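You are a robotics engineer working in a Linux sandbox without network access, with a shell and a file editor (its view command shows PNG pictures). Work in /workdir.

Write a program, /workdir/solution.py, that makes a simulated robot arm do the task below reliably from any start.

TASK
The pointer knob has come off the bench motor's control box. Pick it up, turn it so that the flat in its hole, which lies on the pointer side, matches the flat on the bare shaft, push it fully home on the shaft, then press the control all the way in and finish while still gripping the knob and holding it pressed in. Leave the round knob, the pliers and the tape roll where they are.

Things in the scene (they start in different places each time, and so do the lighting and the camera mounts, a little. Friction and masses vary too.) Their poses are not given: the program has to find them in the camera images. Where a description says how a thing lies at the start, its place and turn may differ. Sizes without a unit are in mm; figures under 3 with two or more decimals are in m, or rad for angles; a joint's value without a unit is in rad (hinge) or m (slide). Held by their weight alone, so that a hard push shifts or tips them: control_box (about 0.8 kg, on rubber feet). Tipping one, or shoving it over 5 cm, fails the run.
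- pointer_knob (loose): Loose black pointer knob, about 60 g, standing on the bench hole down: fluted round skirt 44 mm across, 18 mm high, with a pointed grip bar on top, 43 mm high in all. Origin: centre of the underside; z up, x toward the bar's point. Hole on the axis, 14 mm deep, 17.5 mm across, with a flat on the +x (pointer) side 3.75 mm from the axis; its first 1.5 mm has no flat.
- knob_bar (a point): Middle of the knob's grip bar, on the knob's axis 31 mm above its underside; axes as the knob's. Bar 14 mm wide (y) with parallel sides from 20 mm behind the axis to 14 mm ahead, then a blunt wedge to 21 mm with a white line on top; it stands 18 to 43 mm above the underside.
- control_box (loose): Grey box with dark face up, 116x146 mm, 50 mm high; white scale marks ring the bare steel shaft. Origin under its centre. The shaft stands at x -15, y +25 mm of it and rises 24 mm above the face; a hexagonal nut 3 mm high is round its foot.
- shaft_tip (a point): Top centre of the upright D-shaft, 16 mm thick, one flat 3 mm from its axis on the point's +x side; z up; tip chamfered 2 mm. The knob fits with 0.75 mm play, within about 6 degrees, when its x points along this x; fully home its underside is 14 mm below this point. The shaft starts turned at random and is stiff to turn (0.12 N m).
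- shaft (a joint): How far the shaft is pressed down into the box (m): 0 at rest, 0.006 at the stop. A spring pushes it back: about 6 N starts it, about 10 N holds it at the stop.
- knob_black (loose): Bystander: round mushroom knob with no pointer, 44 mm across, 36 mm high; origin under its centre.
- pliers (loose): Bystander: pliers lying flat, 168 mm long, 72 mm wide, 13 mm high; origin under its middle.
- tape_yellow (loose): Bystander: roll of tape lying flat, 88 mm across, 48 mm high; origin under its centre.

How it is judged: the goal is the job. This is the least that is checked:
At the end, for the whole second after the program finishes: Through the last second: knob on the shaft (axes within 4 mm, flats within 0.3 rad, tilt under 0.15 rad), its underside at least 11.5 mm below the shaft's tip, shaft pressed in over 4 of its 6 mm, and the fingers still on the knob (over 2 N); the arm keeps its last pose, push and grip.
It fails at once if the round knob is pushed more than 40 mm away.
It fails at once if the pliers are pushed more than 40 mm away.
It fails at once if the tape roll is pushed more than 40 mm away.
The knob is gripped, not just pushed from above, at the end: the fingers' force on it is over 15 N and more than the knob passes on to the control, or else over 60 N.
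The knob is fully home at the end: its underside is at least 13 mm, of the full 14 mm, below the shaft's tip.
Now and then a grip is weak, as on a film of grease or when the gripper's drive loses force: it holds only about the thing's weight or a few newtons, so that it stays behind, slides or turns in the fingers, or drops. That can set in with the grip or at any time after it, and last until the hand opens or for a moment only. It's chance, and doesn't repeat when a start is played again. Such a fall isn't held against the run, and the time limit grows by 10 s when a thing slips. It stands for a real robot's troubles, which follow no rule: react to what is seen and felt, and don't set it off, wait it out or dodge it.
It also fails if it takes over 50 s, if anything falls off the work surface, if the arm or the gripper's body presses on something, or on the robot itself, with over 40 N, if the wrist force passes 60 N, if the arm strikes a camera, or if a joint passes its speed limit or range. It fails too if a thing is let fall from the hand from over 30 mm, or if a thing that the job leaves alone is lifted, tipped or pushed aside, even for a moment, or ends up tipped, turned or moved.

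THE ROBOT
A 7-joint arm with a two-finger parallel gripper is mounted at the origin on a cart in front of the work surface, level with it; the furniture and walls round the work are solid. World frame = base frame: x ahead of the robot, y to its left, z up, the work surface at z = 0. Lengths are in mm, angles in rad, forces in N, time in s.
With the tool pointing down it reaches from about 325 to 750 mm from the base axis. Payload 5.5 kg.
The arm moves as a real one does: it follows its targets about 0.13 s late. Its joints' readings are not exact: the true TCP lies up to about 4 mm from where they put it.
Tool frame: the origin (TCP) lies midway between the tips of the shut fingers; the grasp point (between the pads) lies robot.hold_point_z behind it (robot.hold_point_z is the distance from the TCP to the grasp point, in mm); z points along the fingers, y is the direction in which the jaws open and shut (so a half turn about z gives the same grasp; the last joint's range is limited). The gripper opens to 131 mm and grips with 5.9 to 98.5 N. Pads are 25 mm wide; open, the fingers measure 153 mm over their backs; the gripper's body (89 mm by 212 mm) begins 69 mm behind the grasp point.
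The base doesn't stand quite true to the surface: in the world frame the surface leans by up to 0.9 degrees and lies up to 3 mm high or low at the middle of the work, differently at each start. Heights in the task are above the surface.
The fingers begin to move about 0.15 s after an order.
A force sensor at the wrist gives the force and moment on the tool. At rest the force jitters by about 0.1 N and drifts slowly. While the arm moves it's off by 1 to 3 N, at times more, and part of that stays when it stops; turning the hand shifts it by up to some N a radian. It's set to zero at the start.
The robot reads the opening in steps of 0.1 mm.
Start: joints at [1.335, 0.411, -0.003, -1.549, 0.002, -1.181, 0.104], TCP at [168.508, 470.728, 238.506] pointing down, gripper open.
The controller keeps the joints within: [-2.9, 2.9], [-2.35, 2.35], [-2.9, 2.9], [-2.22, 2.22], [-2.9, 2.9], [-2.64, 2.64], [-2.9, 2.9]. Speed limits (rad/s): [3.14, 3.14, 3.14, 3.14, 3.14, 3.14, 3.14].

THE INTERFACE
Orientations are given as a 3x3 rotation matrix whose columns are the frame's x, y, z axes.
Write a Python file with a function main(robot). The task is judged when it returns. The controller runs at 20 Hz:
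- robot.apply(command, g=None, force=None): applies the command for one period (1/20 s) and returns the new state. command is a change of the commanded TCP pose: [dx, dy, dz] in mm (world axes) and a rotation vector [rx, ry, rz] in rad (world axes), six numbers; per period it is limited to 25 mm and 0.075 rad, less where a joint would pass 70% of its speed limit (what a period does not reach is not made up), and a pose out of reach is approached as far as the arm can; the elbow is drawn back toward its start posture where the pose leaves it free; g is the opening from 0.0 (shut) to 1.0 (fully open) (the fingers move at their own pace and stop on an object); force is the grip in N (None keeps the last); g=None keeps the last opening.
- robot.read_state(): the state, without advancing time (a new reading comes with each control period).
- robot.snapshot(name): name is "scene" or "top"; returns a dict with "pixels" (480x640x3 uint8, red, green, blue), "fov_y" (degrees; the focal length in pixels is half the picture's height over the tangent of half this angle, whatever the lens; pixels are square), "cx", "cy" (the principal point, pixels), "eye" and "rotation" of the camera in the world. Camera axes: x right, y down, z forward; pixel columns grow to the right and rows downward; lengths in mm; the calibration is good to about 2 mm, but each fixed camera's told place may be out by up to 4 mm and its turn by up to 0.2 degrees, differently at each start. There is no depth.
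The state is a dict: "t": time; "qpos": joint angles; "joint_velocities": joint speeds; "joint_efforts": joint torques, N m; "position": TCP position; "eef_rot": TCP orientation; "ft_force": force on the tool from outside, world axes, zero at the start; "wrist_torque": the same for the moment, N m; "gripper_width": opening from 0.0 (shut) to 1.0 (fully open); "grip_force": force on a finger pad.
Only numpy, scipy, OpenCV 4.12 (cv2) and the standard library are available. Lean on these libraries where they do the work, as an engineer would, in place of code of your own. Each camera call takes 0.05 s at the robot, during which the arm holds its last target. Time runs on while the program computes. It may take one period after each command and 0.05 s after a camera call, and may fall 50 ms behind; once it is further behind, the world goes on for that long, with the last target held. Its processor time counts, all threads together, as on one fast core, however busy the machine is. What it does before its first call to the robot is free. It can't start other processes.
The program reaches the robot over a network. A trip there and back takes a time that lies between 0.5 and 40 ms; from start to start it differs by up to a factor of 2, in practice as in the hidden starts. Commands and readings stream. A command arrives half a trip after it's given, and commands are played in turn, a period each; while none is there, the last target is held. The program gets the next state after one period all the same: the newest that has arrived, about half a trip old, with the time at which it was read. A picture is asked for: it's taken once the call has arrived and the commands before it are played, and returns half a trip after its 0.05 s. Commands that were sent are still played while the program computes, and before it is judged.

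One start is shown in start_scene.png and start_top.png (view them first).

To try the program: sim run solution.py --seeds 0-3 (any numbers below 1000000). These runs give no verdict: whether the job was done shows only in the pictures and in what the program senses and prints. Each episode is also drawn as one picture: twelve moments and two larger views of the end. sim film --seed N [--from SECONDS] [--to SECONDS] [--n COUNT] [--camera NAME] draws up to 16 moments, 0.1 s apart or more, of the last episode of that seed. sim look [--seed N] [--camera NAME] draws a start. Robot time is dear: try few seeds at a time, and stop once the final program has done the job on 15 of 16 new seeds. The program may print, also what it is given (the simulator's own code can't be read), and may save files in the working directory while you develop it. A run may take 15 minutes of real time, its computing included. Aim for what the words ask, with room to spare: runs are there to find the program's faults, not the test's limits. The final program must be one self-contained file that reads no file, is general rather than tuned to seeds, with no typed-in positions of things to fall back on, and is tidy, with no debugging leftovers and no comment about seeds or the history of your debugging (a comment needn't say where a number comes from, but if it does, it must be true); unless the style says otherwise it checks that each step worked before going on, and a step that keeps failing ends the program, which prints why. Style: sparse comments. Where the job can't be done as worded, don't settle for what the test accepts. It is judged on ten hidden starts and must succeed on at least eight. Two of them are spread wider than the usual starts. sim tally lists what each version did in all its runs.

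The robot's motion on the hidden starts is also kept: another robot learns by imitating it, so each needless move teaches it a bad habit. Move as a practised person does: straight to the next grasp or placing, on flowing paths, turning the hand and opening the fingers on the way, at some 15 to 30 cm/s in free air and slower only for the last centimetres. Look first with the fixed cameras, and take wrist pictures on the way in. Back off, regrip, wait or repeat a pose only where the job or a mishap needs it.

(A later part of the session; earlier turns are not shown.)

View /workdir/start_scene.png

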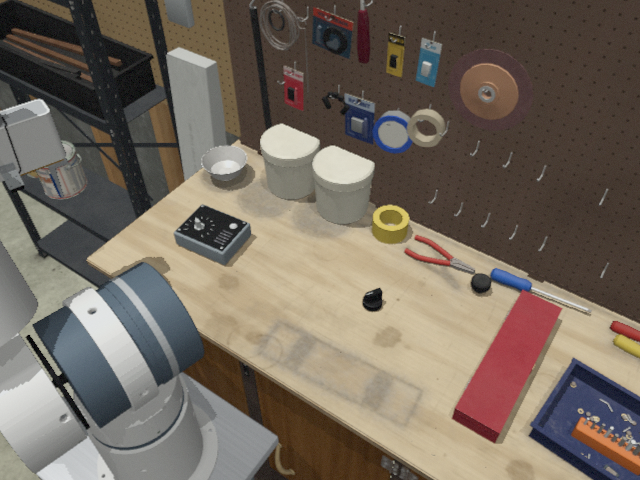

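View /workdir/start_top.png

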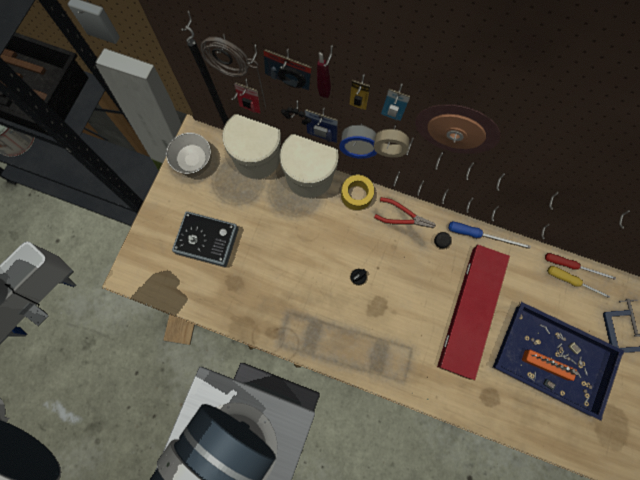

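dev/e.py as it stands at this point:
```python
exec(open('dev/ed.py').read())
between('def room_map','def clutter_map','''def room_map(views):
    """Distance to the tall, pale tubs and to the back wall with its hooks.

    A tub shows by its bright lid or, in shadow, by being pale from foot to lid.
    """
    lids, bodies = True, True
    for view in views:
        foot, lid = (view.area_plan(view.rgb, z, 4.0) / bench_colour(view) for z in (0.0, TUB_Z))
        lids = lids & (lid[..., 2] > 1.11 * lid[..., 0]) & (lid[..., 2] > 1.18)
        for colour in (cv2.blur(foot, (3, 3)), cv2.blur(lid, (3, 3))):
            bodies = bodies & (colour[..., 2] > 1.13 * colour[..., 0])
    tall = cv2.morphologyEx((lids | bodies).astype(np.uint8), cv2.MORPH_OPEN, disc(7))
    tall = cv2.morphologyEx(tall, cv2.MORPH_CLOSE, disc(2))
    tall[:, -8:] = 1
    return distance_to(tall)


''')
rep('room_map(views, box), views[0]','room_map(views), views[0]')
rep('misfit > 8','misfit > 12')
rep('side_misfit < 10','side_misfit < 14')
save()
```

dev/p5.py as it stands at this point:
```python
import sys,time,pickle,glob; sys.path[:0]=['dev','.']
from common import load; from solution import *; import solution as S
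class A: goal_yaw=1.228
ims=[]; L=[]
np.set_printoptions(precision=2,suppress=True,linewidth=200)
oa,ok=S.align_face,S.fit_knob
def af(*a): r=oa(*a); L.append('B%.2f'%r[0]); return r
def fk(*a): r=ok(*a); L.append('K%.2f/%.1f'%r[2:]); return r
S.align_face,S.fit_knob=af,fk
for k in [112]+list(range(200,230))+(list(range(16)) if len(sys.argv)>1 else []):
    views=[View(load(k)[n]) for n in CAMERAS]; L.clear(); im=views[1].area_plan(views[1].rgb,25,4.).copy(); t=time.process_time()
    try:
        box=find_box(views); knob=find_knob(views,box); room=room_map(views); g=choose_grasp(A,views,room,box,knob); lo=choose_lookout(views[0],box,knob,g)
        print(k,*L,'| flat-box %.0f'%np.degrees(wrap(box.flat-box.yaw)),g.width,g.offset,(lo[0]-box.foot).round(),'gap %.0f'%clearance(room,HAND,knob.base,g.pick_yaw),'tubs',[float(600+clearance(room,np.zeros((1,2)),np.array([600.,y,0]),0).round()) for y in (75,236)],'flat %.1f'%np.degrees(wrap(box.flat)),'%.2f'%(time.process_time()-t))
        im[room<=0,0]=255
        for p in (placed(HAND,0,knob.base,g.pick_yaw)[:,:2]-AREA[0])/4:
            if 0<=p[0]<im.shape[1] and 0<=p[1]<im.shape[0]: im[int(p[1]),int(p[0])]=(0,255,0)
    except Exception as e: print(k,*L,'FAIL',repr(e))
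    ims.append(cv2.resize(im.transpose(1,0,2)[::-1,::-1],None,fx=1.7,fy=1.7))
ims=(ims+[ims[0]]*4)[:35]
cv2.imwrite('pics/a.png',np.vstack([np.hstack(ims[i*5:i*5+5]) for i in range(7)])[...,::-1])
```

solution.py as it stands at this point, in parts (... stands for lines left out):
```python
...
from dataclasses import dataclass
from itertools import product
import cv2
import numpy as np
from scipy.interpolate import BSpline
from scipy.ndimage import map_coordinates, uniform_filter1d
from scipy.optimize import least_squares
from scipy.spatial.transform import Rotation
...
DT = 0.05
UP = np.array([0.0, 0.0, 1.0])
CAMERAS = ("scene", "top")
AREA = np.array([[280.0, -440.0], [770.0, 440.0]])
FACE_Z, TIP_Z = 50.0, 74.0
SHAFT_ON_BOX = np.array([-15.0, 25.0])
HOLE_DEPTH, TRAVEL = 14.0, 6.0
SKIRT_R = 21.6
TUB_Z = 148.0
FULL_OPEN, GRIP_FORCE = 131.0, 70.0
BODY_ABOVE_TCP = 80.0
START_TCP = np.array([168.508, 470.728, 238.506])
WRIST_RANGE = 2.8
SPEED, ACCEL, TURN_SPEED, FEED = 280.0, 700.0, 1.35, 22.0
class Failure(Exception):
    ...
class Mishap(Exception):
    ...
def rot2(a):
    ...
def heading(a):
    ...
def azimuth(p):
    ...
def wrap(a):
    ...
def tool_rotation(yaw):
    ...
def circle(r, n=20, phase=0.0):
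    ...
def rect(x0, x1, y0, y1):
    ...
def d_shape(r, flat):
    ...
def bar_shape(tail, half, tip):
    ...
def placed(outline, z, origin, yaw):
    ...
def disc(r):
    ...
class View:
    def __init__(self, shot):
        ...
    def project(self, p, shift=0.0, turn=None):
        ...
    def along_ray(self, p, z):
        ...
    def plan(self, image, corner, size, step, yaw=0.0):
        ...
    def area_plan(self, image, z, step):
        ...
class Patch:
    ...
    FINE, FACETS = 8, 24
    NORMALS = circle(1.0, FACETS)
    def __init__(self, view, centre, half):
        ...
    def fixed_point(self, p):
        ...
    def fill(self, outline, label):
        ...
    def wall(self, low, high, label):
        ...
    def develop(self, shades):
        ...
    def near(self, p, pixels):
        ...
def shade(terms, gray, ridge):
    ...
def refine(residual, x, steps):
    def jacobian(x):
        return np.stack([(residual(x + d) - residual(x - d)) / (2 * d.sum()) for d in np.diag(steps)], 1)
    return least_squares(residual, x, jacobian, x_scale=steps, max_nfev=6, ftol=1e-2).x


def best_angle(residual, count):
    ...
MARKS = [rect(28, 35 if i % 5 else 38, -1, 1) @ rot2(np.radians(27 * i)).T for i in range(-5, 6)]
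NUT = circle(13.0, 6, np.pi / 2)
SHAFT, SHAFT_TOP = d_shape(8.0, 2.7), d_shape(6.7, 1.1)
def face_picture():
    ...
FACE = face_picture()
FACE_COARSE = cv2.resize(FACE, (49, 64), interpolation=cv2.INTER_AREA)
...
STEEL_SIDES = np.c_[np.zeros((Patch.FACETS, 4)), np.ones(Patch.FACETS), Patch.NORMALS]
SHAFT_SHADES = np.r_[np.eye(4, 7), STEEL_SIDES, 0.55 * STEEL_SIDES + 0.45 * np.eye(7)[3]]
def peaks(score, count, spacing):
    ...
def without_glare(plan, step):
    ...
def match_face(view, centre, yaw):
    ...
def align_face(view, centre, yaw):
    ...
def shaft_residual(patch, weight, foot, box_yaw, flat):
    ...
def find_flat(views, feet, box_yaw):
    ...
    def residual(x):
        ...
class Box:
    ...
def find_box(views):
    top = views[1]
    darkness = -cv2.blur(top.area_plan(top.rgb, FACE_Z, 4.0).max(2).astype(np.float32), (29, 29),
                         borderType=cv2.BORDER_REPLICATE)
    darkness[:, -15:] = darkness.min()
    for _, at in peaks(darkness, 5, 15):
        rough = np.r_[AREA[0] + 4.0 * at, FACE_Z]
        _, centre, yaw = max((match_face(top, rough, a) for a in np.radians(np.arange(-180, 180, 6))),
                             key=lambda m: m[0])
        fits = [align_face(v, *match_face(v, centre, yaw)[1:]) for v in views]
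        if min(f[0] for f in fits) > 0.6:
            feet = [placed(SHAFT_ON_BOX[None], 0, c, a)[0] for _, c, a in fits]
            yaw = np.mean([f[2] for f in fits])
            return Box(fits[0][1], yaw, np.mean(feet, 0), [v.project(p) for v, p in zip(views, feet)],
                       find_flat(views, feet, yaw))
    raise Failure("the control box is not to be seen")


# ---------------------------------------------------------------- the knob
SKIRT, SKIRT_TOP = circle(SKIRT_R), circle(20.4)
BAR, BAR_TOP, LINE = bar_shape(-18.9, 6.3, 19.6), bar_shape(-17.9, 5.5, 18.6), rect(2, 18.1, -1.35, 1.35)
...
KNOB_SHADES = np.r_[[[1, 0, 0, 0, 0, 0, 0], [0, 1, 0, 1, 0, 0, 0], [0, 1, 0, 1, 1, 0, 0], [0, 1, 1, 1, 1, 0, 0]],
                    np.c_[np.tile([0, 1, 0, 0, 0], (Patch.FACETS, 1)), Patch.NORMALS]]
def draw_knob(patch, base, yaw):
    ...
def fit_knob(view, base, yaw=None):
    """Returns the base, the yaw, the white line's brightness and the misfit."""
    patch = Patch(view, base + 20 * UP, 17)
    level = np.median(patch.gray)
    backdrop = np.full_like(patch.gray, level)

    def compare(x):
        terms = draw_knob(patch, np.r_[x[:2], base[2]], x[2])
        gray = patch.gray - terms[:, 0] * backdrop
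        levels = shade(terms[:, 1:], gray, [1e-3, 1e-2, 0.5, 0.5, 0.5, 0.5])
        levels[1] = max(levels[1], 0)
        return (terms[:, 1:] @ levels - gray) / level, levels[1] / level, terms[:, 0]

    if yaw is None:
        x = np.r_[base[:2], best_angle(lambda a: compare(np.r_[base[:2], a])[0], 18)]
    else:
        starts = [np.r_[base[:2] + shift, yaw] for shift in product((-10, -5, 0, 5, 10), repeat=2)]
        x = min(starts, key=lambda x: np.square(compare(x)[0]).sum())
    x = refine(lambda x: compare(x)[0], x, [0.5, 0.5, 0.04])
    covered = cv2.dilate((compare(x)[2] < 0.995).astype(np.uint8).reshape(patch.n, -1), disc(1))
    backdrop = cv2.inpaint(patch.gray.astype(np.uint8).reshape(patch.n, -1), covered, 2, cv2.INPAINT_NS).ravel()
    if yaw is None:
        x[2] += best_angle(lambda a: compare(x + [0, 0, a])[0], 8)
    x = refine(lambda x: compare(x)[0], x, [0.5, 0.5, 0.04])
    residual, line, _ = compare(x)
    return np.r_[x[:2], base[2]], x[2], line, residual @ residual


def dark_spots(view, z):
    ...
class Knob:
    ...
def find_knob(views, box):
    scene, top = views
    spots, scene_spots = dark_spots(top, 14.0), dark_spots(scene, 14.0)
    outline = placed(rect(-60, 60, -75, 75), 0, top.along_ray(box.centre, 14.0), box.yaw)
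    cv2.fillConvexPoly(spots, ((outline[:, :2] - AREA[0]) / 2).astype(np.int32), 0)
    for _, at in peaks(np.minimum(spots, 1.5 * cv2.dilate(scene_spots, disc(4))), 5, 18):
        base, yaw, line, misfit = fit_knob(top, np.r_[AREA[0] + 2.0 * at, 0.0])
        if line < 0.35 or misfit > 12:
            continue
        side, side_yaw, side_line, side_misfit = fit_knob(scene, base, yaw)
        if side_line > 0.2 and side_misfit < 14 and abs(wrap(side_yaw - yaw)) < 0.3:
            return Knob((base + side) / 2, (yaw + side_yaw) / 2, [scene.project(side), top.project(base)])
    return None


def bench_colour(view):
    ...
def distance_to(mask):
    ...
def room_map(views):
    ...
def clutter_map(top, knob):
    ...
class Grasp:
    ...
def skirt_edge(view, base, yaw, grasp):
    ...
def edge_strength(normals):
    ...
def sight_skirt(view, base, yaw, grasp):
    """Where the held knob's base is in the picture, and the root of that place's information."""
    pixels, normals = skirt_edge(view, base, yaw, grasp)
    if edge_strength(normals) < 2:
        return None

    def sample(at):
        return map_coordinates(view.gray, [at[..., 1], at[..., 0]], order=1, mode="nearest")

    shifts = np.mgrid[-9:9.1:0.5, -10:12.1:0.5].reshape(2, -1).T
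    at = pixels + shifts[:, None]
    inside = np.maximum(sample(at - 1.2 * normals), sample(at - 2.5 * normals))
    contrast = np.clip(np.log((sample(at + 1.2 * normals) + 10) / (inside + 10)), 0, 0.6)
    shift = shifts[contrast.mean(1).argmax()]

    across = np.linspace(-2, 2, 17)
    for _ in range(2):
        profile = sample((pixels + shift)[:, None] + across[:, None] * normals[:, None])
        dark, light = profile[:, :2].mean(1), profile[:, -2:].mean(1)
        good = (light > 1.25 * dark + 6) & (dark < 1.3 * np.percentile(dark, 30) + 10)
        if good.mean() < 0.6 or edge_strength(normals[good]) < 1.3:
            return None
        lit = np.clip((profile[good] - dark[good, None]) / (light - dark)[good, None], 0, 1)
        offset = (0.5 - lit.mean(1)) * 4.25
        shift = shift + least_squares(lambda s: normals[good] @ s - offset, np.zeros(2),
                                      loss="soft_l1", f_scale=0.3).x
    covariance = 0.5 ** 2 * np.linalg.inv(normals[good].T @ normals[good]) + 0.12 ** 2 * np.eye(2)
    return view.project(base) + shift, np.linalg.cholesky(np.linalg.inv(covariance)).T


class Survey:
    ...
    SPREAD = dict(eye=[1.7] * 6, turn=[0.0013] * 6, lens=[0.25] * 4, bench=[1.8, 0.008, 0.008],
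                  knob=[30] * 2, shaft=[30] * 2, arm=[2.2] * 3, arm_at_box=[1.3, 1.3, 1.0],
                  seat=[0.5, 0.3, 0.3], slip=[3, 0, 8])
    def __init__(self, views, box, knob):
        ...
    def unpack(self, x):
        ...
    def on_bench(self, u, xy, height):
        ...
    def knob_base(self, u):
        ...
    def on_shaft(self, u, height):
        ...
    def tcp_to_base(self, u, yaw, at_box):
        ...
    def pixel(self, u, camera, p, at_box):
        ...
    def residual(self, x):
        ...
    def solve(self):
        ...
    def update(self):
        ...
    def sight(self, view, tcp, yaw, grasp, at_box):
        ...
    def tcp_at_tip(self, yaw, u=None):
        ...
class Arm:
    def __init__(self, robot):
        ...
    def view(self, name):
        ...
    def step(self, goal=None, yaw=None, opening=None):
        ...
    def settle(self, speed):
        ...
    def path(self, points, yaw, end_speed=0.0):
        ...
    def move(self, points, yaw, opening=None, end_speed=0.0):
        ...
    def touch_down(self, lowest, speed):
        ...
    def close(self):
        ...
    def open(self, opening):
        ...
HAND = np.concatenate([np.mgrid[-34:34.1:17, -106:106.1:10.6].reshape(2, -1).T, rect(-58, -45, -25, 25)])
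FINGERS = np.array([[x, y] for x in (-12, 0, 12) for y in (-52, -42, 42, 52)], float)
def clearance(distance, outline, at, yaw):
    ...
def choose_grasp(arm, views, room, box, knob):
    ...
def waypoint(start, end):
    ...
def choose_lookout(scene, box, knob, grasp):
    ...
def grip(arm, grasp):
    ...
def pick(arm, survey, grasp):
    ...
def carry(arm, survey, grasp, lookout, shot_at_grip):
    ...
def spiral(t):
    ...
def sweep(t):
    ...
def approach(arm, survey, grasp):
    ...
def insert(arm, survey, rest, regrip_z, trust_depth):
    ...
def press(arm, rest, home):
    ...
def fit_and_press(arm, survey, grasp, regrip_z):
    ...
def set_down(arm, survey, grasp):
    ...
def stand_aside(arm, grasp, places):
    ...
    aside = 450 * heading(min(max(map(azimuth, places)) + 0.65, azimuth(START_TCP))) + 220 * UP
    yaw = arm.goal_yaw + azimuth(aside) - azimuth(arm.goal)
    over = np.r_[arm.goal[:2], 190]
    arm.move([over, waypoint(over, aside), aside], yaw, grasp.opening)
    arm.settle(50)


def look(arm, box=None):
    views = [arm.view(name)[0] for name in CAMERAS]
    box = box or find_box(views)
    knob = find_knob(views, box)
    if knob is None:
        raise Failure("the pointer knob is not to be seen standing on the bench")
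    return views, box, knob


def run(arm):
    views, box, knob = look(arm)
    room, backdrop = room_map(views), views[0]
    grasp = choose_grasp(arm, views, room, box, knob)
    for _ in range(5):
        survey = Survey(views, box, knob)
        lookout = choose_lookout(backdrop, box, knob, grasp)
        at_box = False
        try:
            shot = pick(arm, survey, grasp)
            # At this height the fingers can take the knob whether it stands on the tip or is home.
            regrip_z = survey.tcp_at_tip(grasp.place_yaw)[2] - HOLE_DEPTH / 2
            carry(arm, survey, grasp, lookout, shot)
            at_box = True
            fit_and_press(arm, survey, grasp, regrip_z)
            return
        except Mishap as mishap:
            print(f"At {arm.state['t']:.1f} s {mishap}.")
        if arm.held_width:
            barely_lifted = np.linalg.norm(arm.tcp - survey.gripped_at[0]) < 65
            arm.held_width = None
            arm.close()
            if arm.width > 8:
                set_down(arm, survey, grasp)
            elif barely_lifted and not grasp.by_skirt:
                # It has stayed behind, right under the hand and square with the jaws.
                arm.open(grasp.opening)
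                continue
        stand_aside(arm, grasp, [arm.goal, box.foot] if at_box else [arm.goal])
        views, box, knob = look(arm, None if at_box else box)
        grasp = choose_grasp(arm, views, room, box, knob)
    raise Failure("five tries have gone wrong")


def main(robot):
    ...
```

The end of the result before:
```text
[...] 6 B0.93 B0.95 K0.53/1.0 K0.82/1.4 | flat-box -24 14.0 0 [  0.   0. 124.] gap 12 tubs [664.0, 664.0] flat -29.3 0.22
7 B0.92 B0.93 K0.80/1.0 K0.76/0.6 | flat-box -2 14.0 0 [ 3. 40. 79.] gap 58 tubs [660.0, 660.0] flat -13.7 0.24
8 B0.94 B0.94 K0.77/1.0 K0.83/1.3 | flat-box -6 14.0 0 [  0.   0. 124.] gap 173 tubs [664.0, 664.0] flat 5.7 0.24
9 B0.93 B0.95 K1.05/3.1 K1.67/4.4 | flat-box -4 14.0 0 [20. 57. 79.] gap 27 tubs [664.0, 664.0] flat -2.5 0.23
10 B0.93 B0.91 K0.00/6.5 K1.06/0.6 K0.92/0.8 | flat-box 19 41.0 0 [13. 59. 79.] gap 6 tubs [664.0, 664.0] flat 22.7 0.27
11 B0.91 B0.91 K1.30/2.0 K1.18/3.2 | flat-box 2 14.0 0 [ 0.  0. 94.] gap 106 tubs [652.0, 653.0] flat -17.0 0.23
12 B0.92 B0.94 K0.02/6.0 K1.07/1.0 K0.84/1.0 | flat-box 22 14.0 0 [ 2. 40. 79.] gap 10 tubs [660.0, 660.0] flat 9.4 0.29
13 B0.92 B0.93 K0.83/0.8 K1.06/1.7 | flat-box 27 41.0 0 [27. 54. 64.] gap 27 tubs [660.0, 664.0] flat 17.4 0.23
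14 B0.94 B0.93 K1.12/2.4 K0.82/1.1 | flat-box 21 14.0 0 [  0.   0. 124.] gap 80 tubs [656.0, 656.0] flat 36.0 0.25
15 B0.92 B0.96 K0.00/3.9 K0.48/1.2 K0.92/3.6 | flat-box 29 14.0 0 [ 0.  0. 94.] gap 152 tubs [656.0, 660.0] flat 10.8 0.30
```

```bash
cd /workdir; cp solution.py dev/v_final_candidate.py; sim run solution.py --seeds 112; sim run solution.py --seeds 209
```

```text
seed 112: ran (12.52 s, 0.31 s of it while the program computed)
  peaks (forces smoothed over 0.04 s; joint_speed as a share of its limit): {'wrist_N': 20.8, 'joint_speed': 0.28}
  printed:
    Done: the knob is home (about 13 mm down the shaft) and the control is held 6.1 mm in, with a push of 19 N and a grip of 70 N.
seed 112 drawn, picture: /workdir/pics/film_98_112.png
1 run
seed 209: ran (12.44 s, 0.3 s of it while the program computed)
  peaks (forces smoothed over 0.04 s; joint_speed as a share of its limit): {'wrist_N': 18.17, 'joint_speed': 0.35}
  printed:
    Done: the knob is home (about 13 mm down the shaft) and the control is held 6.1 mm in, with a push of 18 N and a grip of 70 N.
seed 209 drawn, picture: /workdir/pics/film_99_209.png
1 run
```

View /workdir/pics/film_99_209.png

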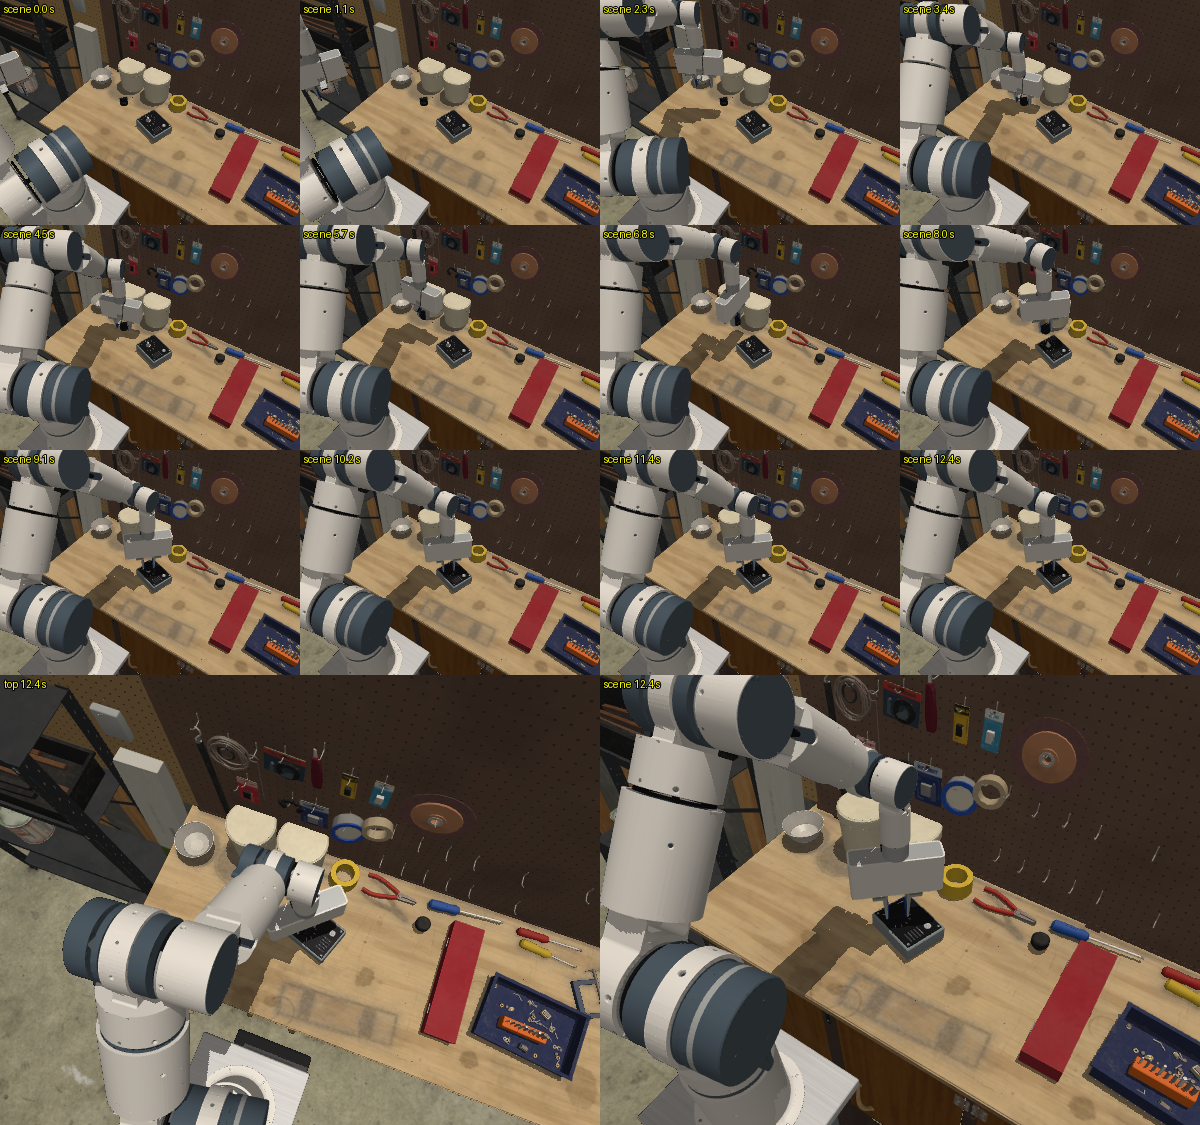

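```bash
cd /workdir; sim run solution.py --seeds 300-307 | sed 's/(forces.*limit)//' | grep -v 'printed\|drawn'
```

```text
seed 300: ran (11.13 s, 0.29 s of it while the program computed)
  peaks : {'wrist_N': 17.83, 'joint_speed': 0.46}
    Done: the knob is home (about 15 mm down the shaft) and the control is held 6.5 mm in, with a push of 18 N and a grip of 70 N.
seed 301: ran (1.97 s, 0.53 s of it while the program computed)
  peaks : {'wrist_N': 0.14, 'joint_speed': 0.0}
    Stopped: the pointer knob is not to be seen standing on the bench.
seed 302: ran (10.94 s, 0.28 s of it while the program computed)
  peaks : {'wrist_N': 20.38, 'joint_speed': 0.22}
    Done: the knob is home (about 13 mm down the shaft) and the control is held 6.7 mm in, with a push of 19 N and a grip of 70 N.
seed 303: ran (13.07 s, 0.31 s of it while the program computed)
  peaks : {'wrist_N': 19.89, 'joint_speed': 0.34}
    Done: the knob is home (about 12 mm down the shaft) and the control is held 6.8 mm in, with a push of 20 N and a grip of 70 N.
seed 304: ran (11.03 s, 0.35 s of it while the program computed)
  peaks : {'wrist_N': 20.46, 'joint_speed': 0.26}
    Done: the knob is home (about 12 mm down the shaft) and the control is held 5.3 mm in, with a push of 17 N and a grip of 70 N.
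seed 305: ran (13.14 s, 0.3 s of it while the program computed)
  peaks : {'wrist_N': 19.35, 'joint_speed': 0.25}
    At 4.1 s the knob slipped out of the fingers.
    Done: the knob is home (about 14 mm down the shaft) and the control is held 6.3 mm in, with a push of 19 N and a grip of 70 N.
seed 306: ran (10.68 s, 0.3 s of it while the program computed)
  peaks : {'wrist_N': 34.69, 'joint_speed': 0.28}
    Done: the knob is home (about 16 mm down the shaft) and the control is held 6.5 mm in, with a push of 30 N and a grip of 70 N.
seed 307: ran (12.22 s, 0.35 s of it while the program computed)
  peaks : {'wrist_N': 17.47, 'joint_speed': 0.58}
    Done: the knob is home (about 13 mm down the shaft) and the control is held 6.1 mm in, with a push of 18 N and a grip of 70 N.
8 run
```

```bash
cd /workdir; cat dev/common.py; ls dev; cat dev/grab.py 2>/dev/null
```

```text
import pickle,cv2,numpy as np
def load(k):
    d=pickle.load(open('/workdir/data/g%d.pkl'%k,'rb')); return {n:d[n][0] for n in d}
def proj(c,P):
    f=240/np.tan(np.radians(c['fov_y'])/2)
    q=(np.asarray(P,float)-c['eye'])@c['rotation']
    return np.stack([c['cx']+f*q[...,0]/q[...,2],c['cy']+f*q[...,1]/q[...,2]],-1)
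def ortho(c,z,x0,x1,y0,y1,res,interp=cv2.INTER_LINEAR):
    X,Y=np.meshgrid(np.arange(x1,x0,-res),np.arange(y1,y0,-res),indexing='ij')
    uv=proj(c,np.stack([X,Y,X*0+z],-1)).astype(np.float32)
    return cv2.remap(c['pixels'],uv[...,0],uv[...,1],interp)
boxavg.py
common.py
crop.py
dbg.py
e.py
ed.py
exp1.py
exp2.py
exp2_tail.py
grab.py
inj.py
lines.py
log.txt
mk.py
mk2.py
o5
p1.py
p2.py
p3.py
p4.py
p5.py
p6.py
per.py
replay.py
run.sh
s205.py
show.py
t1.py
t2.py
t3.py
t4.py
t5.py
t6.py
t7.py
tri.py
v15of16.py
v_final_candidate.py
w.py
wrap_tail.py
zoom.py
import numpy as np, pickle, time, os
def main(robot):
    out={}
    for n in ("scene","top"):
        out[n]=[robot.snapshot(n) for i in range(1)]
    e=out['top'][0]['eye']
    nm='g_%d_%d'%(e[0]*100,e[2]*100)
    print(nm)
    pickle.dump(out,open('/workdir/data/%s.pkl'%nm,'wb'))
```

```bash
cd /workdir; cat > dev/get.sh <<'E'
for k in "$@"; do n=$(sim run dev/grab.py --seeds $k | grep -o 'g_[-0-9_]*'); mv data/$n.pkl data/g$k.pkl; done
E
bash dev/get.sh 301; cat > dev/p7.py <<'E'
import sys; sys.path[:0]=['dev','.']
from common import load; from solution import *; import solution as S
np.set_printoptions(precision=2,suppress=True)
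ok=S.fit_knob
def fk(*a): r=ok(*a); print(a[1],r); return r
S.fit_knob=fk
d=load(int(sys.argv[1])); views=[View(d[n]) for n in CAMERAS]
box=find_box(views); print(box.centre); print(find_knob(views,box))
cv2.imwrite('pics/b.png',cv2.resize(np.hstack([v.rgb for v in views])[...,::-1],None,fx=1.4,fy=1.4))
E
python3 dev/p7.py 301
```

View /workdir/pics/b.png

```text
[ 500.83 -202.02   50.  ]
[536. 112.   0.] (array([543.06, 118.32,   0.  ]), np.float64(7.883917225190962), np.float64(1.097419975506525), np.float64(5.463436140325095))
[543.06 118.32   0.  ] (array([548.87, 123.27,   0.  ]), np.float64(8.258076342492357), np.float64(1.1008695243335713), np.float64(2.2052941511727386))
[ 636. -364.    0.] (array([ 639.06, -365.2 ,    0.  ]), np.float64(4.150108078455325), np.float64(0.0), np.float64(2.2198461194609993))
[ 378. -436.    0.] (array([ 378.12, -434.1 ,    0.  ]), np.float64(7.689712880552103), np.float64(0.0), np.float64(25.73984175943027))
[714. -76.   0.] (array([710.5 , -74.44,   0.  ]), np.float64(2.472228352289188), np.float64(0.2499813091564664), np.float64(13.926143473611827))
[ 536. -440.    0.] (array([ 532.57, -439.88,    0.  ]), np.float64(7.940442514622348), np.float64(0.06155068836154929), np.float64(7.276602847999616))
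None
```

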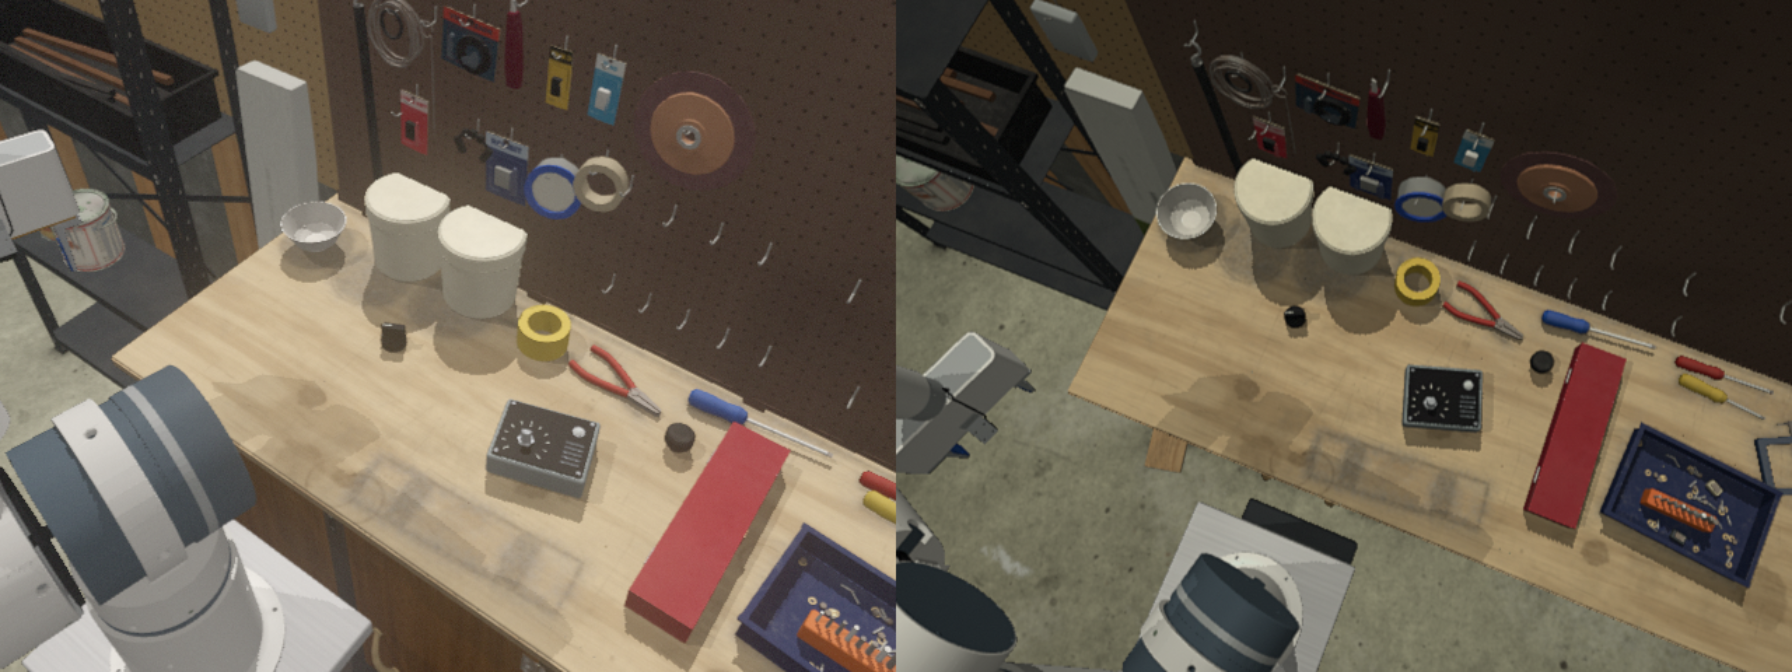

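```bash
cd /workdir; cat > dev/p8.py <<'E'
import sys; sys.path[:0]=['dev','.']
from common import load; from solution import *; import solution as S
np.set_printoptions(precision=2,suppress=True)
d=load(301); scene,top=[View(d[n]) for n in CAMERAS]
b=np.r_[536.,112,0]; rows=[]
r=fit_knob(top,b); print(r)
fits=[(top,r)]
r2=fit_knob(top,r[0]); print(r2); fits.append((top,r2))
r3=fit_knob(top,r[0],r[1]); print(r3)
r4=fit_knob(top,r[0],8.26); print(r4); fits.append((top,r4))
r5=fit_knob(scene,r[0],r[1]); fits.append((scene,r5))
for v,r in fits:
    p=Patch(v,r[0]+20*UP,17); t=draw_knob(p,r[0],r[1])
    m=t@[140,20,200,10,0,0,0]
    rows.append(np.vstack([p.gray.reshape(35,35),m.reshape(35,35)]))
cv2.imwrite('pics/b.png',cv2.resize(np.clip(np.hstack(rows)*1.3,0,255).astype(np.uint8),None,fx=9,fy=9,interpolation=cv2.INTER_NEAREST))
E
python3 dev/p8.py
```

View /workdir/pics/b.png

```text
(array([543.06, 118.32,   0.  ]), np.float64(7.883917225190962), np.float64(1.097419975506525), np.float64(5.463436140325095))
(array([543.98, 119.  ,   0.  ]), np.float64(1.8867144603865398), np.float64(1.4872682324262418), np.float64(3.6944065581772305))
(array([544.04, 119.03,   0.  ]), np.float64(8.181854682674587), np.float64(1.4717581943819336), np.float64(3.8485580395370005))
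(array([544.08, 119.02,   0.  ]), np.float64(8.182044015632211), np.float64(1.4721890884106004), np.float64(3.596904009630716))
```

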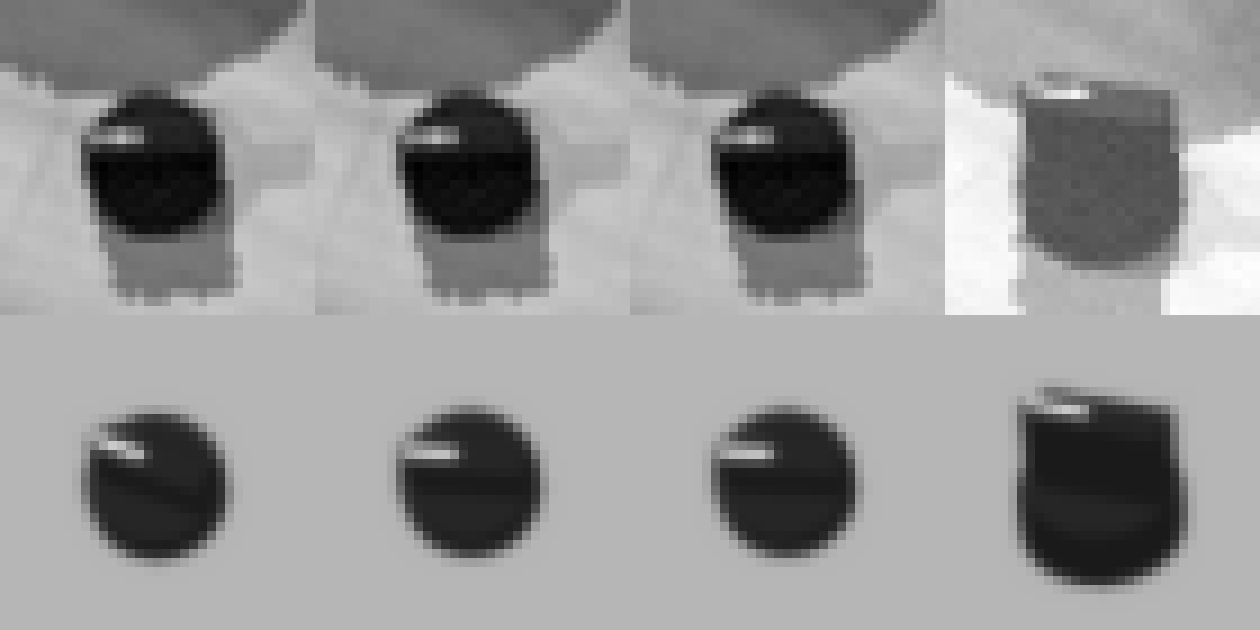

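```bash
cd /workdir; cat > dev/e.py <<'E'
exec(open('dev/ed.py').read())
rep('max_nfev=6, ftol=1e-2','max_nfev=12, ftol=3e-3')
rep('compare(x + [0, 0, a])[0], 8)','compare(x + [0, 0, a])[0], 24)')
between('def look(arm','def run(arm','''def look(arm, box=None):
    for _ in range(3):
        views = [arm.view(name)[0] for name in CAMERAS]
        box = box or find_box(views)
        knob = box and find_knob(views, box)
        if knob:
            return views, box, knob
    raise Failure("the pointer knob is not to be seen standing on the bench" if box
                  else "the control box is not to be seen")


''')
rep('''    raise Failure("the control box is not to be seen")


# ---''','''    return None


# ---''')
save()
E
python3 dev/e.py; time bash dev/get.sh $(seq 400 449)
cat > dev/p9.py <<'E'
import sys,time,glob,re; sys.path[:0]=['dev','.']
from common import load; from solution import *; import solution as S
class A: goal_yaw=1.228
np.set_printoptions(precision=1,suppress=True,linewidth=200)
oa,ok=S.align_face,S.fit_knob; L=[]; R=[]
def af(*a): r=oa(*a); L.append('B%.2f'%r[0]); return r
def fk(*a): r=ok(*a); L.append('K%.2f/%.1f'%r[2:]); R.append(r); return r
S.align_face,S.fit_knob=af,fk
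rng=np.random.default_rng(0)
ks=sorted(int(re.findall(r'g(\d+)\.pkl',f)[0]) for f in glob.glob('data/g[0-9]*.pkl'))
for k in ks:
    views=[View(load(k)[n]) for n in CAMERAS]; L.clear(); R.clear(); t=time.process_time()
    try:
        box=find_box(views); knob=find_knob(views,box); room=room_map(views); g=choose_grasp(A,views,room,box,knob); t=time.process_time()-t
        a,b=R[-2:]
        e=[ok(views[1],a[0]+9*heading(rng.uniform(0,7))) for _ in range(6)]
        print(k,*L,'| dyaw %.1f dpos %.1f'%(np.degrees(wrap(a[1]-b[1])),np.linalg.norm(a[0]-b[0])),'pert %.1f deg %.1f mm'%(max(abs(np.degrees(wrap(r[1]-a[1]))) for r in e),max(np.linalg.norm(r[0]-a[0]) for r in e)),'flat-box %.0f'%np.degrees(wrap(box.flat-box.yaw)),g.width,g.offset,'gap %.0f'%clearance(room,HAND,knob.base,g.pick_yaw),'%.2f'%t)
    except Exception as e: print(k,*L,'FAIL',repr(e))
E
OMP_NUM_THREADS=1 python3 dev/p9.py
```

```text
0 B0.94 B0.93 K0.97/1.6 K0.86/2.1 | dyaw 0.9 dpos 3.1 pert 0.7 deg 0.1 mm flat-box 21 14.0 0 gap 120 0.30
1 B0.91 B0.89 K0.68/2.0 K0.98/2.4 | dyaw -0.1 dpos 6.4 pert 2.7 deg 0.3 mm flat-box -30 14.0 0 gap 122 0.29
2 B0.93 B0.92 K0.75/6.9 K0.99/3.4 | dyaw -1.9 dpos 5.9 pert 1.7 deg 0.4 mm flat-box 13 14.0 0 gap 222 0.28
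3 B0.93 B0.91 K0.00/4.9 K0.98/1.6 K1.00/2.3 | dyaw 0.3 dpos 1.3 pert 1.1 deg 0.2 mm flat-box -24 14.0 0 gap 139 0.32
4 B0.91 B0.92 K0.90/0.7 K0.85/0.8 | dyaw 0.1 dpos 4.9 pert 0.8 deg 0.1 mm flat-box 5 14.0 0 gap 26 0.25
5 B0.92 B0.94 K0.84/1.7 K0.85/3.0 | dyaw 0.7 dpos 2.0 pert 0.5 deg 0.0 mm flat-box 0 41.0 0 gap 40 0.25
6 B0.93 B0.95 K0.53/0.9 K0.82/1.4 | dyaw 0.0 dpos 5.5 pert 0.8 deg 0.2 mm flat-box -24 14.0 0 gap 12 0.24
7 B0.92 B0.93 K0.80/1.0 K0.72/0.6 | dyaw 3.1 dpos 0.8 pert 0.6 deg 0.1 mm flat-box -2 14.0 0 gap 58 0.28
8 B0.94 B0.94 K0.77/1.0 K0.83/1.2 | dyaw 1.0 dpos 7.7 pert 0.4 deg 0.1 mm flat-box -5 14.0 0 gap 173 0.30
9 B0.93 B0.95 K1.07/3.1 K1.66/4.3 | dyaw -1.7 dpos 6.4 pert 0.4 deg 0.1 mm flat-box -4 14.0 0 gap 27 0.25
10 B0.93 B0.91 K0.00/6.5 K1.05/0.6 K0.92/0.8 | dyaw -1.5 dpos 6.9 pert 0.5 deg 0.1 mm flat-box 19 41.0 0 gap 6 0.34
11 B0.91 B0.91 K1.30/2.0 K1.18/3.2 | dyaw 0.4 dpos 0.1 pert 0.1 deg 0.0 mm flat-box 2 14.0 0 gap 106 0.24
12 B0.92 B0.94 K0.00/5.9 K1.08/1.1 K0.84/1.0 | dyaw -0.4 dpos 4.1 pert 0.5 deg 0.1 mm flat-box 23 14.0 0 gap 10 0.39
13 B0.92 B0.93 K0.83/0.8 K1.06/1.7 | dyaw 1.3 dpos 1.8 pert 0.9 deg 0.1 mm flat-box 27 41.0 0 gap 27 0.26
14 B0.94 B0.93 K1.07/2.4 K0.82/1.1 | dyaw -6.0 dpos 3.4 pert 3.3 deg 0.1 mm flat-box 20 14.0 0 gap 81 0.29
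15 B0.92 B0.96 K0.00/4.1 K0.48/1.2 K0.92/3.6 | dyaw 1.9 dpos 5.9 pert 1.2 deg 0.1 mm flat-box 29 14.0 0 gap 152 0.34
112 B0.87 B0.92 K1.13/3.2 K1.09/2.8 | dyaw -1.0 dpos 4.9 pert 0.7 deg 0.2 mm flat-box 8 14.0 0 gap 142 0.28
200 B0.91 B0.92 K0.67/1.0 K1.06/1.9 | dyaw -2.0 dpos 8.4 pert 1.6 deg 0.1 mm flat-box -5 14.0 0 gap 157 0.33
201 B0.93 B0.95 K0.73/1.0 K0.94/2.3 | dyaw -0.9 dpos 4.0 pert 0.4 deg 0.0 mm flat-box 17 14.0 0 gap 165 0.30
202 B0.90 B0.91 K0.84/1.2 K0.99/2.7 | dyaw 0.7 dpos 7.6 pert 1.8 deg 0.1 mm flat-box 14 14.0 0 gap 106 0.30
203 B0.91 B0.90 K1.32/3.0 K1.01/4.8 | dyaw -6.6 dpos 9.9 pert 0.5 deg 0.1 mm flat-box 3 14.0 0 gap 238 0.28
204 B0.92 B0.91 K1.00/2.0 K1.12/3.3 | dyaw 1.0 dpos 4.0 pert 0.9 deg 0.1 mm flat-box 23 14.0 0 gap 85 0.29
205 B0.92 B0.89 K1.24/1.7 K1.13/2.1 | dyaw 1.9 dpos 3.1 pert 0.6 deg 0.2 mm flat-box 27 14.0 0 gap 21 0.27
206 B0.93 B0.91 K0.89/2.3 K0.88/2.0 | dyaw 2.6 dpos 2.3 pert 0.9 deg 0.2 mm flat-box 22 14.0 0 gap 222 0.32
207 B0.93 B0.93 K1.19/3.2 K1.36/2.6 | dyaw 3.6 dpos 8.7 pert 0.6 deg 0.2 mm flat-box 26 41.0 0 gap 53 0.26
208 B0.91 B0.90 K1.15/0.9 K0.97/1.3 | dyaw -1.1 dpos 4.4 pert 1.3 deg 0.0 mm flat-box -19 41.0 0 gap 20 0.27
209 B0.93 B0.95 K0.90/1.3 K1.18/2.4 | dyaw 2.2 dpos 6.6 pert 1.0 deg 0.1 mm flat-box -8 41.0 0 gap 15 0.31
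210 B0.94 B0.95 K1.03/1.4 K1.26/1.7 | dyaw -2.7 dpos 12.1 pert 0.2 deg 0.1 mm flat-box 6 14.0 0 gap 20 0.26
211 B0.91 B0.89 K1.15/1.3 K0.90/0.9 | dyaw -1.2 dpos 3.3 pert 0.5 deg 0.1 mm flat-box 5 14.0 0 gap 104 0.33
212 B0.91 B0.90 K0.00/9.8 K0.61/1.0 K0.82/0.9 | dyaw -3.3 dpos 4.6 pert 1.1 deg 0.1 mm flat-box 13 14.0 0 gap 111 0.35
213 B0.93 B0.95 K0.74/0.8 K1.03/2.0 | dyaw -1.2 dpos 6.9 pert 1.1 deg 0.1 mm flat-box -28 14.0 0 gap 67 0.29
214 B0.92 B0.93 K0.00/3.9 K0.70/1.1 K1.06/3.6 | dyaw 1.7 dpos 1.8 pert 0.5 deg 0.1 mm flat-box 11 14.0 0 gap 212 0.37
215 B0.92 B0.91 K0.78/2.6 K0.99/2.8 | dyaw -2.5 dpos 8.6 pert 1.4 deg 0.1 mm flat-box 10 14.0 0 gap 147 0.29
216 B0.93 B0.94 K1.12/2.2 K0.94/3.0 | dyaw 1.6 dpos 5.2 pert 1.2 deg 0.2 mm flat-box -26 14.0 0 gap 240 0.27
217 B0.90 B0.90 K0.92/1.6 K1.03/2.0 | dyaw -0.3 dpos 1.4 pert 0.9 deg 0.1 mm flat-box -29 14.0 0 gap 96 0.26
218 B0.92 B0.91 K1.03/1.8 K1.52/6.0 | dyaw 1.8 dpos 8.6 pert 2.1 deg 0.2 mm flat-box -6 14.0 0 gap 252 0.28
219 B0.93 B0.94 K0.00/5.5 K0.76/1.0 K0.71/1.1 | dyaw 2.2 dpos 3.7 pert 0.7 deg 0.3 mm flat-box -17 14.0 0 gap 131 0.41
220 B0.93 B0.93 K1.00/2.2 K1.08/2.6 | dyaw 2.5 dpos 5.7 pert 1.2 deg 0.2 mm flat-box 18 14.0 0 gap 84 0.24
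221 B0.91 B0.94 K0.00/2.0 K0.83/0.6 K1.16/2.4 | dyaw -1.7 dpos 12.6 pert 0.4 deg 0.1 mm flat-box 6 14.0 0 gap 169 0.34
222 B0.91 B0.94 K0.00/3.8 K0.83/0.9 K1.24/2.2 | dyaw -0.0 dpos 6.0 pert 0.3 deg 0.0 mm flat-box 3 14.0 0 gap 22 0.34
223 B0.92 B0.91 K1.66/2.5 K1.78/4.6 | dyaw -1.2 dpos 10.5 pert 3.1 deg 0.4 mm flat-box 13 41.0 0 gap 25 0.28
224 B0.92 B0.92 K0.04/3.0 K0.77/1.3 K1.46/3.5 | dyaw 2.1 dpos 1.5 pert 0.7 deg 0.2 mm flat-box -25 41.0 0 gap 36 0.42
225 B0.89 B0.90 K1.02/1.2 K1.05/2.8 | dyaw 1.5 dpos 4.6 pert 0.8 deg 0.1 mm flat-box 24 14.0 0 gap 58 0.26
226 B0.92 B0.93 K0.00/4.4 K0.67/1.1 K1.16/1.8 | dyaw -1.4 dpos 4.7 pert 1.7 deg 0.2 mm flat-box 7 14.0 0 gap 129 0.34
227 B0.92 B0.92 K0.75/0.9 K1.03/2.6 | dyaw -2.8 dpos 3.9 pert 0.9 deg 0.1 mm flat-box -19 14.0 0 gap 113 0.26
228 B0.91 B0.94 K0.00/7.8 K0.70/3.0 K1.09/4.4 | dyaw 0.2 dpos 4.3 pert 0.8 deg 0.1 mm flat-box 22 14.0 0 gap 46 0.32
229 B0.92 B0.93 K0.93/0.8 K1.00/1.5 | dyaw -0.8 dpos 9.2 pert 1.3 deg 0.2 mm flat-box 21 14.0 0 gap 215 0.28
301 B0.92 B0.89 K1.23/3.1 K1.11/2.2 | dyaw -4.3 dpos 6.5 pert 1.3 deg 0.1 mm flat-box 5 14.0 0 gap 16 0.30
400 B0.93 B0.91 K1.25/1.5 K0.81/0.7 | dyaw -2.0 dpos 4.3 pert 0.9 deg 0.1 mm flat-box 7 14.0 0 gap 133 0.30
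401 B0.90 B0.93 K0.00/2.6 K0.82/1.0 K1.05/3.5 | dyaw 1.3 dpos 2.7 pert 1.7 deg 0.2 mm flat-box -18 14.0 0 gap 154 0.32
402 B0.94 B0.95 K0.83/2.8 K0.73/2.3 | dyaw -4.3 dpos 7.5 pert 142.8 deg 1.3 mm flat-box 2 14.0 0 gap 126 0.29
403 B0.93 B0.95 K0.02/3.9 K0.62/0.8 K0.85/0.8 | dyaw -2.6 dpos 2.4 pert 0.6 deg 0.2 mm flat-box -12 14.0 0 gap 33 0.35
404 B0.92 B0.91 K0.78/1.9 K1.04/2.8 | dyaw -2.1 dpos 3.6 pert 1.0 deg 0.2 mm flat-box -21 14.0 0 gap 69 0.27
405 B0.95 B0.95 K1.00/1.8 K0.81/0.9 | dyaw 1.1 dpos 4.8 pert 0.4 deg 0.1 mm flat-box -27 14.0 0 gap 155 0.26
406 B0.89 B0.92 K0.89/1.9 K1.25/3.2 | dyaw -0.2 dpos 1.9 pert 1.5 deg 0.1 mm flat-box -8 14.0 0 gap 197 0.25
407 B0.92 B0.95 K0.90/2.8 K0.78/2.1 | dyaw 2.5 dpos 8.2 pert 2.9 deg 0.1 mm flat-box -11 14.0 0 gap 58 0.34
408 B0.93 B0.95 K0.72/1.8 K1.00/3.5 | dyaw 2.1 dpos 5.8 pert 0.4 deg 0.1 mm flat-box -6 14.0 0 gap 33 0.25
409 B0.93 B0.93 K1.00/1.6 K1.04/3.6 | dyaw 1.4 dpos 6.9 pert 1.6 deg 0.2 mm flat-box 25 14.0 0 gap 79 0.29
410 B0.92 B0.93 K0.86/0.9 K0.61/0.8 | dyaw -2.4 dpos 7.0 pert 0.3 deg 0.1 mm flat-box 4 14.0 0 gap 89 0.29
411 B0.93 B0.95 K0.00/2.8 K0.79/0.7 K0.97/1.7 | dyaw -3.8 dpos 9.1 pert 0.6 deg 0.1 mm flat-box -8 14.0 0 gap 187 0.37
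412 B0.93 B0.93 K0.01/5.2 K0.90/1.7 K0.70/0.8 | dyaw -1.1 dpos 4.1 pert 1.0 deg 0.2 mm flat-box -14 14.0 0 gap 250 0.34
413 B0.90 B0.93 K0.05/3.9 K0.85/1.6 K0.95/2.1 | dyaw -5.2 dpos 1.2 pert 0.7 deg 0.1 mm flat-box -8 14.0 0 gap 94 0.32
414 B0.89 B0.94 K0.00/6.9 K0.39/0.7 K0.86/2.1 | dyaw -5.8 dpos 4.7 pert 2.8 deg 0.1 mm flat-box -12 14.0 0 gap 155 0.39
415 B0.92 B0.94 K0.00/8.3 K0.70/1.5 K0.98/2.4 | dyaw 1.6 dpos 1.4 pert 0.3 deg 0.1 mm flat-box 2 41.0 0 gap 13 0.34
416 B0.93 B0.94 K0.67/1.5 K0.79/1.3 | dyaw 0.4 dpos 4.8 pert 0.3 deg 0.1 mm flat-box -11 14.0 0 gap 43 0.26
417 B0.90 B0.90 K0.88/1.5 K1.07/1.9 | dyaw 2.0 dpos 6.0 pert 1.1 deg 0.1 mm flat-box 4 14.0 0 gap 97 0.27
418 B0.94 B0.95 K0.91/2.1 K0.85/1.4 | dyaw -0.4 dpos 4.0 pert 0.6 deg 0.1 mm flat-box -26 14.0 0 gap 66 0.30
419 B0.92 B0.93 K0.92/1.8 K0.82/1.2 | dyaw -1.8 dpos 5.1 pert 0.3 deg 0.2 mm flat-box 9 14.0 0 gap 103 0.28
420 B0.90 B0.94 K1.07/1.0 K1.03/1.6 | dyaw -0.3 dpos 6.5 pert 0.2 deg 0.0 mm flat-box -23 14.0 0 gap 175 0.27
421 B0.92 B0.93 K0.95/1.1 K0.95/1.6 | dyaw -2.7 dpos 9.6 pert 1.8 deg 0.1 mm flat-box 7 14.0 0 gap 113 0.27
422 B0.93 B0.95 K1.28/1.5 K0.60/0.6 | dyaw -1.6 dpos 10.3 pert 0.4 deg 0.2 mm flat-box 22 14.0 0 gap 27 0.25
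423 B0.93 B0.94 K0.00/9.3 K0.49/1.1 K0.79/1.5 | dyaw 3.0 dpos 5.7 pert 1.4 deg 0.2 mm flat-box -10 14.0 0 gap 53 0.33
424 B0.91 B0.90 K0.85/2.2 K1.10/2.6 | dyaw -0.3 dpos 4.3 pert 1.0 deg 0.2 mm flat-box 6 14.0 0 gap 105 0.26
425 B0.95 B0.93 K0.92/1.9 K0.77/1.6 | dyaw -1.9 dpos 3.8 pert 0.7 deg 0.2 mm flat-box 11 14.0 0 gap 202 0.26
426 B0.91 B0.95 K0.00/3.4 K0.62/0.8 K0.89/1.1 | dyaw -0.2 dpos 5.3 pert 0.4 deg 0.1 mm flat-box -9 14.0 0 gap 157 0.38
427 B0.95 B0.94 K1.15/1.7 K1.00/2.2 | dyaw 2.9 dpos 3.2 pert 0.2 deg 0.1 mm flat-box 25 14.0 0 gap 82 0.30
428 B0.92 B0.91 K1.25/2.4 K1.04/2.5 | dyaw 0.5 dpos 2.3 pert 1.0 deg 0.1 mm flat-box -7 14.0 0 gap 101 0.31
429 B0.92 B0.95 K0.78/0.8 K1.19/2.6 | dyaw -0.6 dpos 7.5 pert 0.3 deg 0.1 mm flat-box 3 41.0 0 gap 35 0.26
430 B0.91 B0.89 K0.66/1.5 K0.76/1.4 | dyaw -4.1 dpos 4.8 pert 4.9 deg 0.3 mm flat-box 22 14.0 0 gap 118 0.31
431 B0.94 B0.93 K0.95/3.4 K0.92/2.3 | dyaw 0.4 dpos 5.0 pert 0.8 deg 0.1 mm flat-box 17 14.0 0 gap 101 0.27
432 B0.93 B0.95 K0.00/2.4 K0.52/1.0 K1.08/3.3 | dyaw -2.9 dpos 6.4 pert 1.1 deg 0.2 mm flat-box -13 14.0 0 gap 190 0.34
433 B0.93 B0.93 K0.90/2.3 K0.88/2.4 | dyaw -0.5 dpos 9.5 pert 1.0 deg 0.2 mm flat-box 16 14.0 0 gap 36 0.34
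434 B0.95 B0.92 K0.02/4.1 K1.03/2.8 K0.90/2.4 | dyaw -9.1 dpos 3.4 pert 1.7 deg 0.2 mm flat-box -15 14.0 0 gap 135 0.34
435 B0.90 B0.91 K0.68/2.3 K0.95/2.9 | dyaw -1.7 dpos 2.1 pert 0.8 deg 0.1 mm flat-box -6 14.0 0 gap 118 0.28
436 B0.93 B0.95 K0.59/1.9 K0.67/1.7 | dyaw -1.3 dpos 3.8 pert 1.3 deg 0.1 mm flat-box 19 14.0 0 gap 136 0.25
437 B0.92 B0.94 K1.33/1.8 K1.02/1.5 | dyaw -0.6 dpos 7.3 pert 0.8 deg 0.1 mm flat-box -22 41.0 0 gap 19 0.29
438 B0.90 B0.94 K0.00/10.2 K0.78/1.8 K0.77/1.6 | dyaw 0.2 dpos 5.2 pert 0.3 deg 0.1 mm flat-box -14 14.0 0 gap 252 0.34
439 B0.94 B0.93 K0.08/2.8 K0.61/1.8 K0.80/0.9 | dyaw 3.7 dpos 6.6 pert 2.3 deg 0.3 mm flat-box -3 14.0 0 gap 170 0.38
440 B0.93 B0.94 K0.65/1.9 K0.87/2.6 | dyaw -4.1 dpos 6.7 pert 1.2 deg 0.2 mm flat-box -9 14.0 0 gap 191 0.31
441 B0.92 B0.92 K0.72/0.9 K1.35/3.1 | dyaw 0.1 dpos 5.3 pert 1.9 deg 0.4 mm flat-box 3 14.0 0 gap 26 0.30
442 B0.92 B0.90 K1.12/1.2 K0.81/1.4 | dyaw -1.2 dpos 4.4 pert 0.7 deg 0.1 mm flat-box -23 41.0 0 gap 44 0.27
443 B0.92 B0.91 K0.82/2.6 K1.06/4.6 | dyaw -1.1 dpos 5.8 pert 5.6 deg 0.4 mm flat-box -14 14.0 0 gap 207 0.25
444 B0.92 B0.95 K0.94/1.0 K0.74/0.6 | dyaw 1.4 dpos 4.9 pert 0.2 deg 0.1 mm flat-box -12 14.0 0 gap 57 0.26
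445 B0.92 B0.94 K0.96/2.4 K0.86/2.6 | dyaw -1.1 dpos 7.9 pert 0.4 deg 0.1 mm flat-box -21 14.0 0 gap 110 0.25
446 B0.93 B0.91 K0.71/1.6 K0.99/3.5 | dyaw 3.0 dpos 7.8 pert 1.9 deg 0.1 mm flat-box 8 41.0 0 gap 40 0.31
447 B0.92 B0.92 K1.02/1.3 K0.95/2.3 | dyaw -2.8 dpos 3.0 pert 0.9 deg 0.2 mm flat-box 19 14.0 0 gap 66 0.28
448 B0.92 B0.94 K0.92/1.3 K0.65/1.1 | dyaw -2.4 dpos 0.7 pert 1.2 deg 0.1 mm flat-box -6 14.0 0 gap 153 0.26
449 B0.91 B0.93 K0.67/1.8 K0.72/1.6 | dyaw 1.0 dpos 6.6 pert 2.6 deg 0.4 mm flat-box 6 14.0 0 gap 122 0.25

real	2m54.074s
user	0m1.258s
sys	0m0.342s
```

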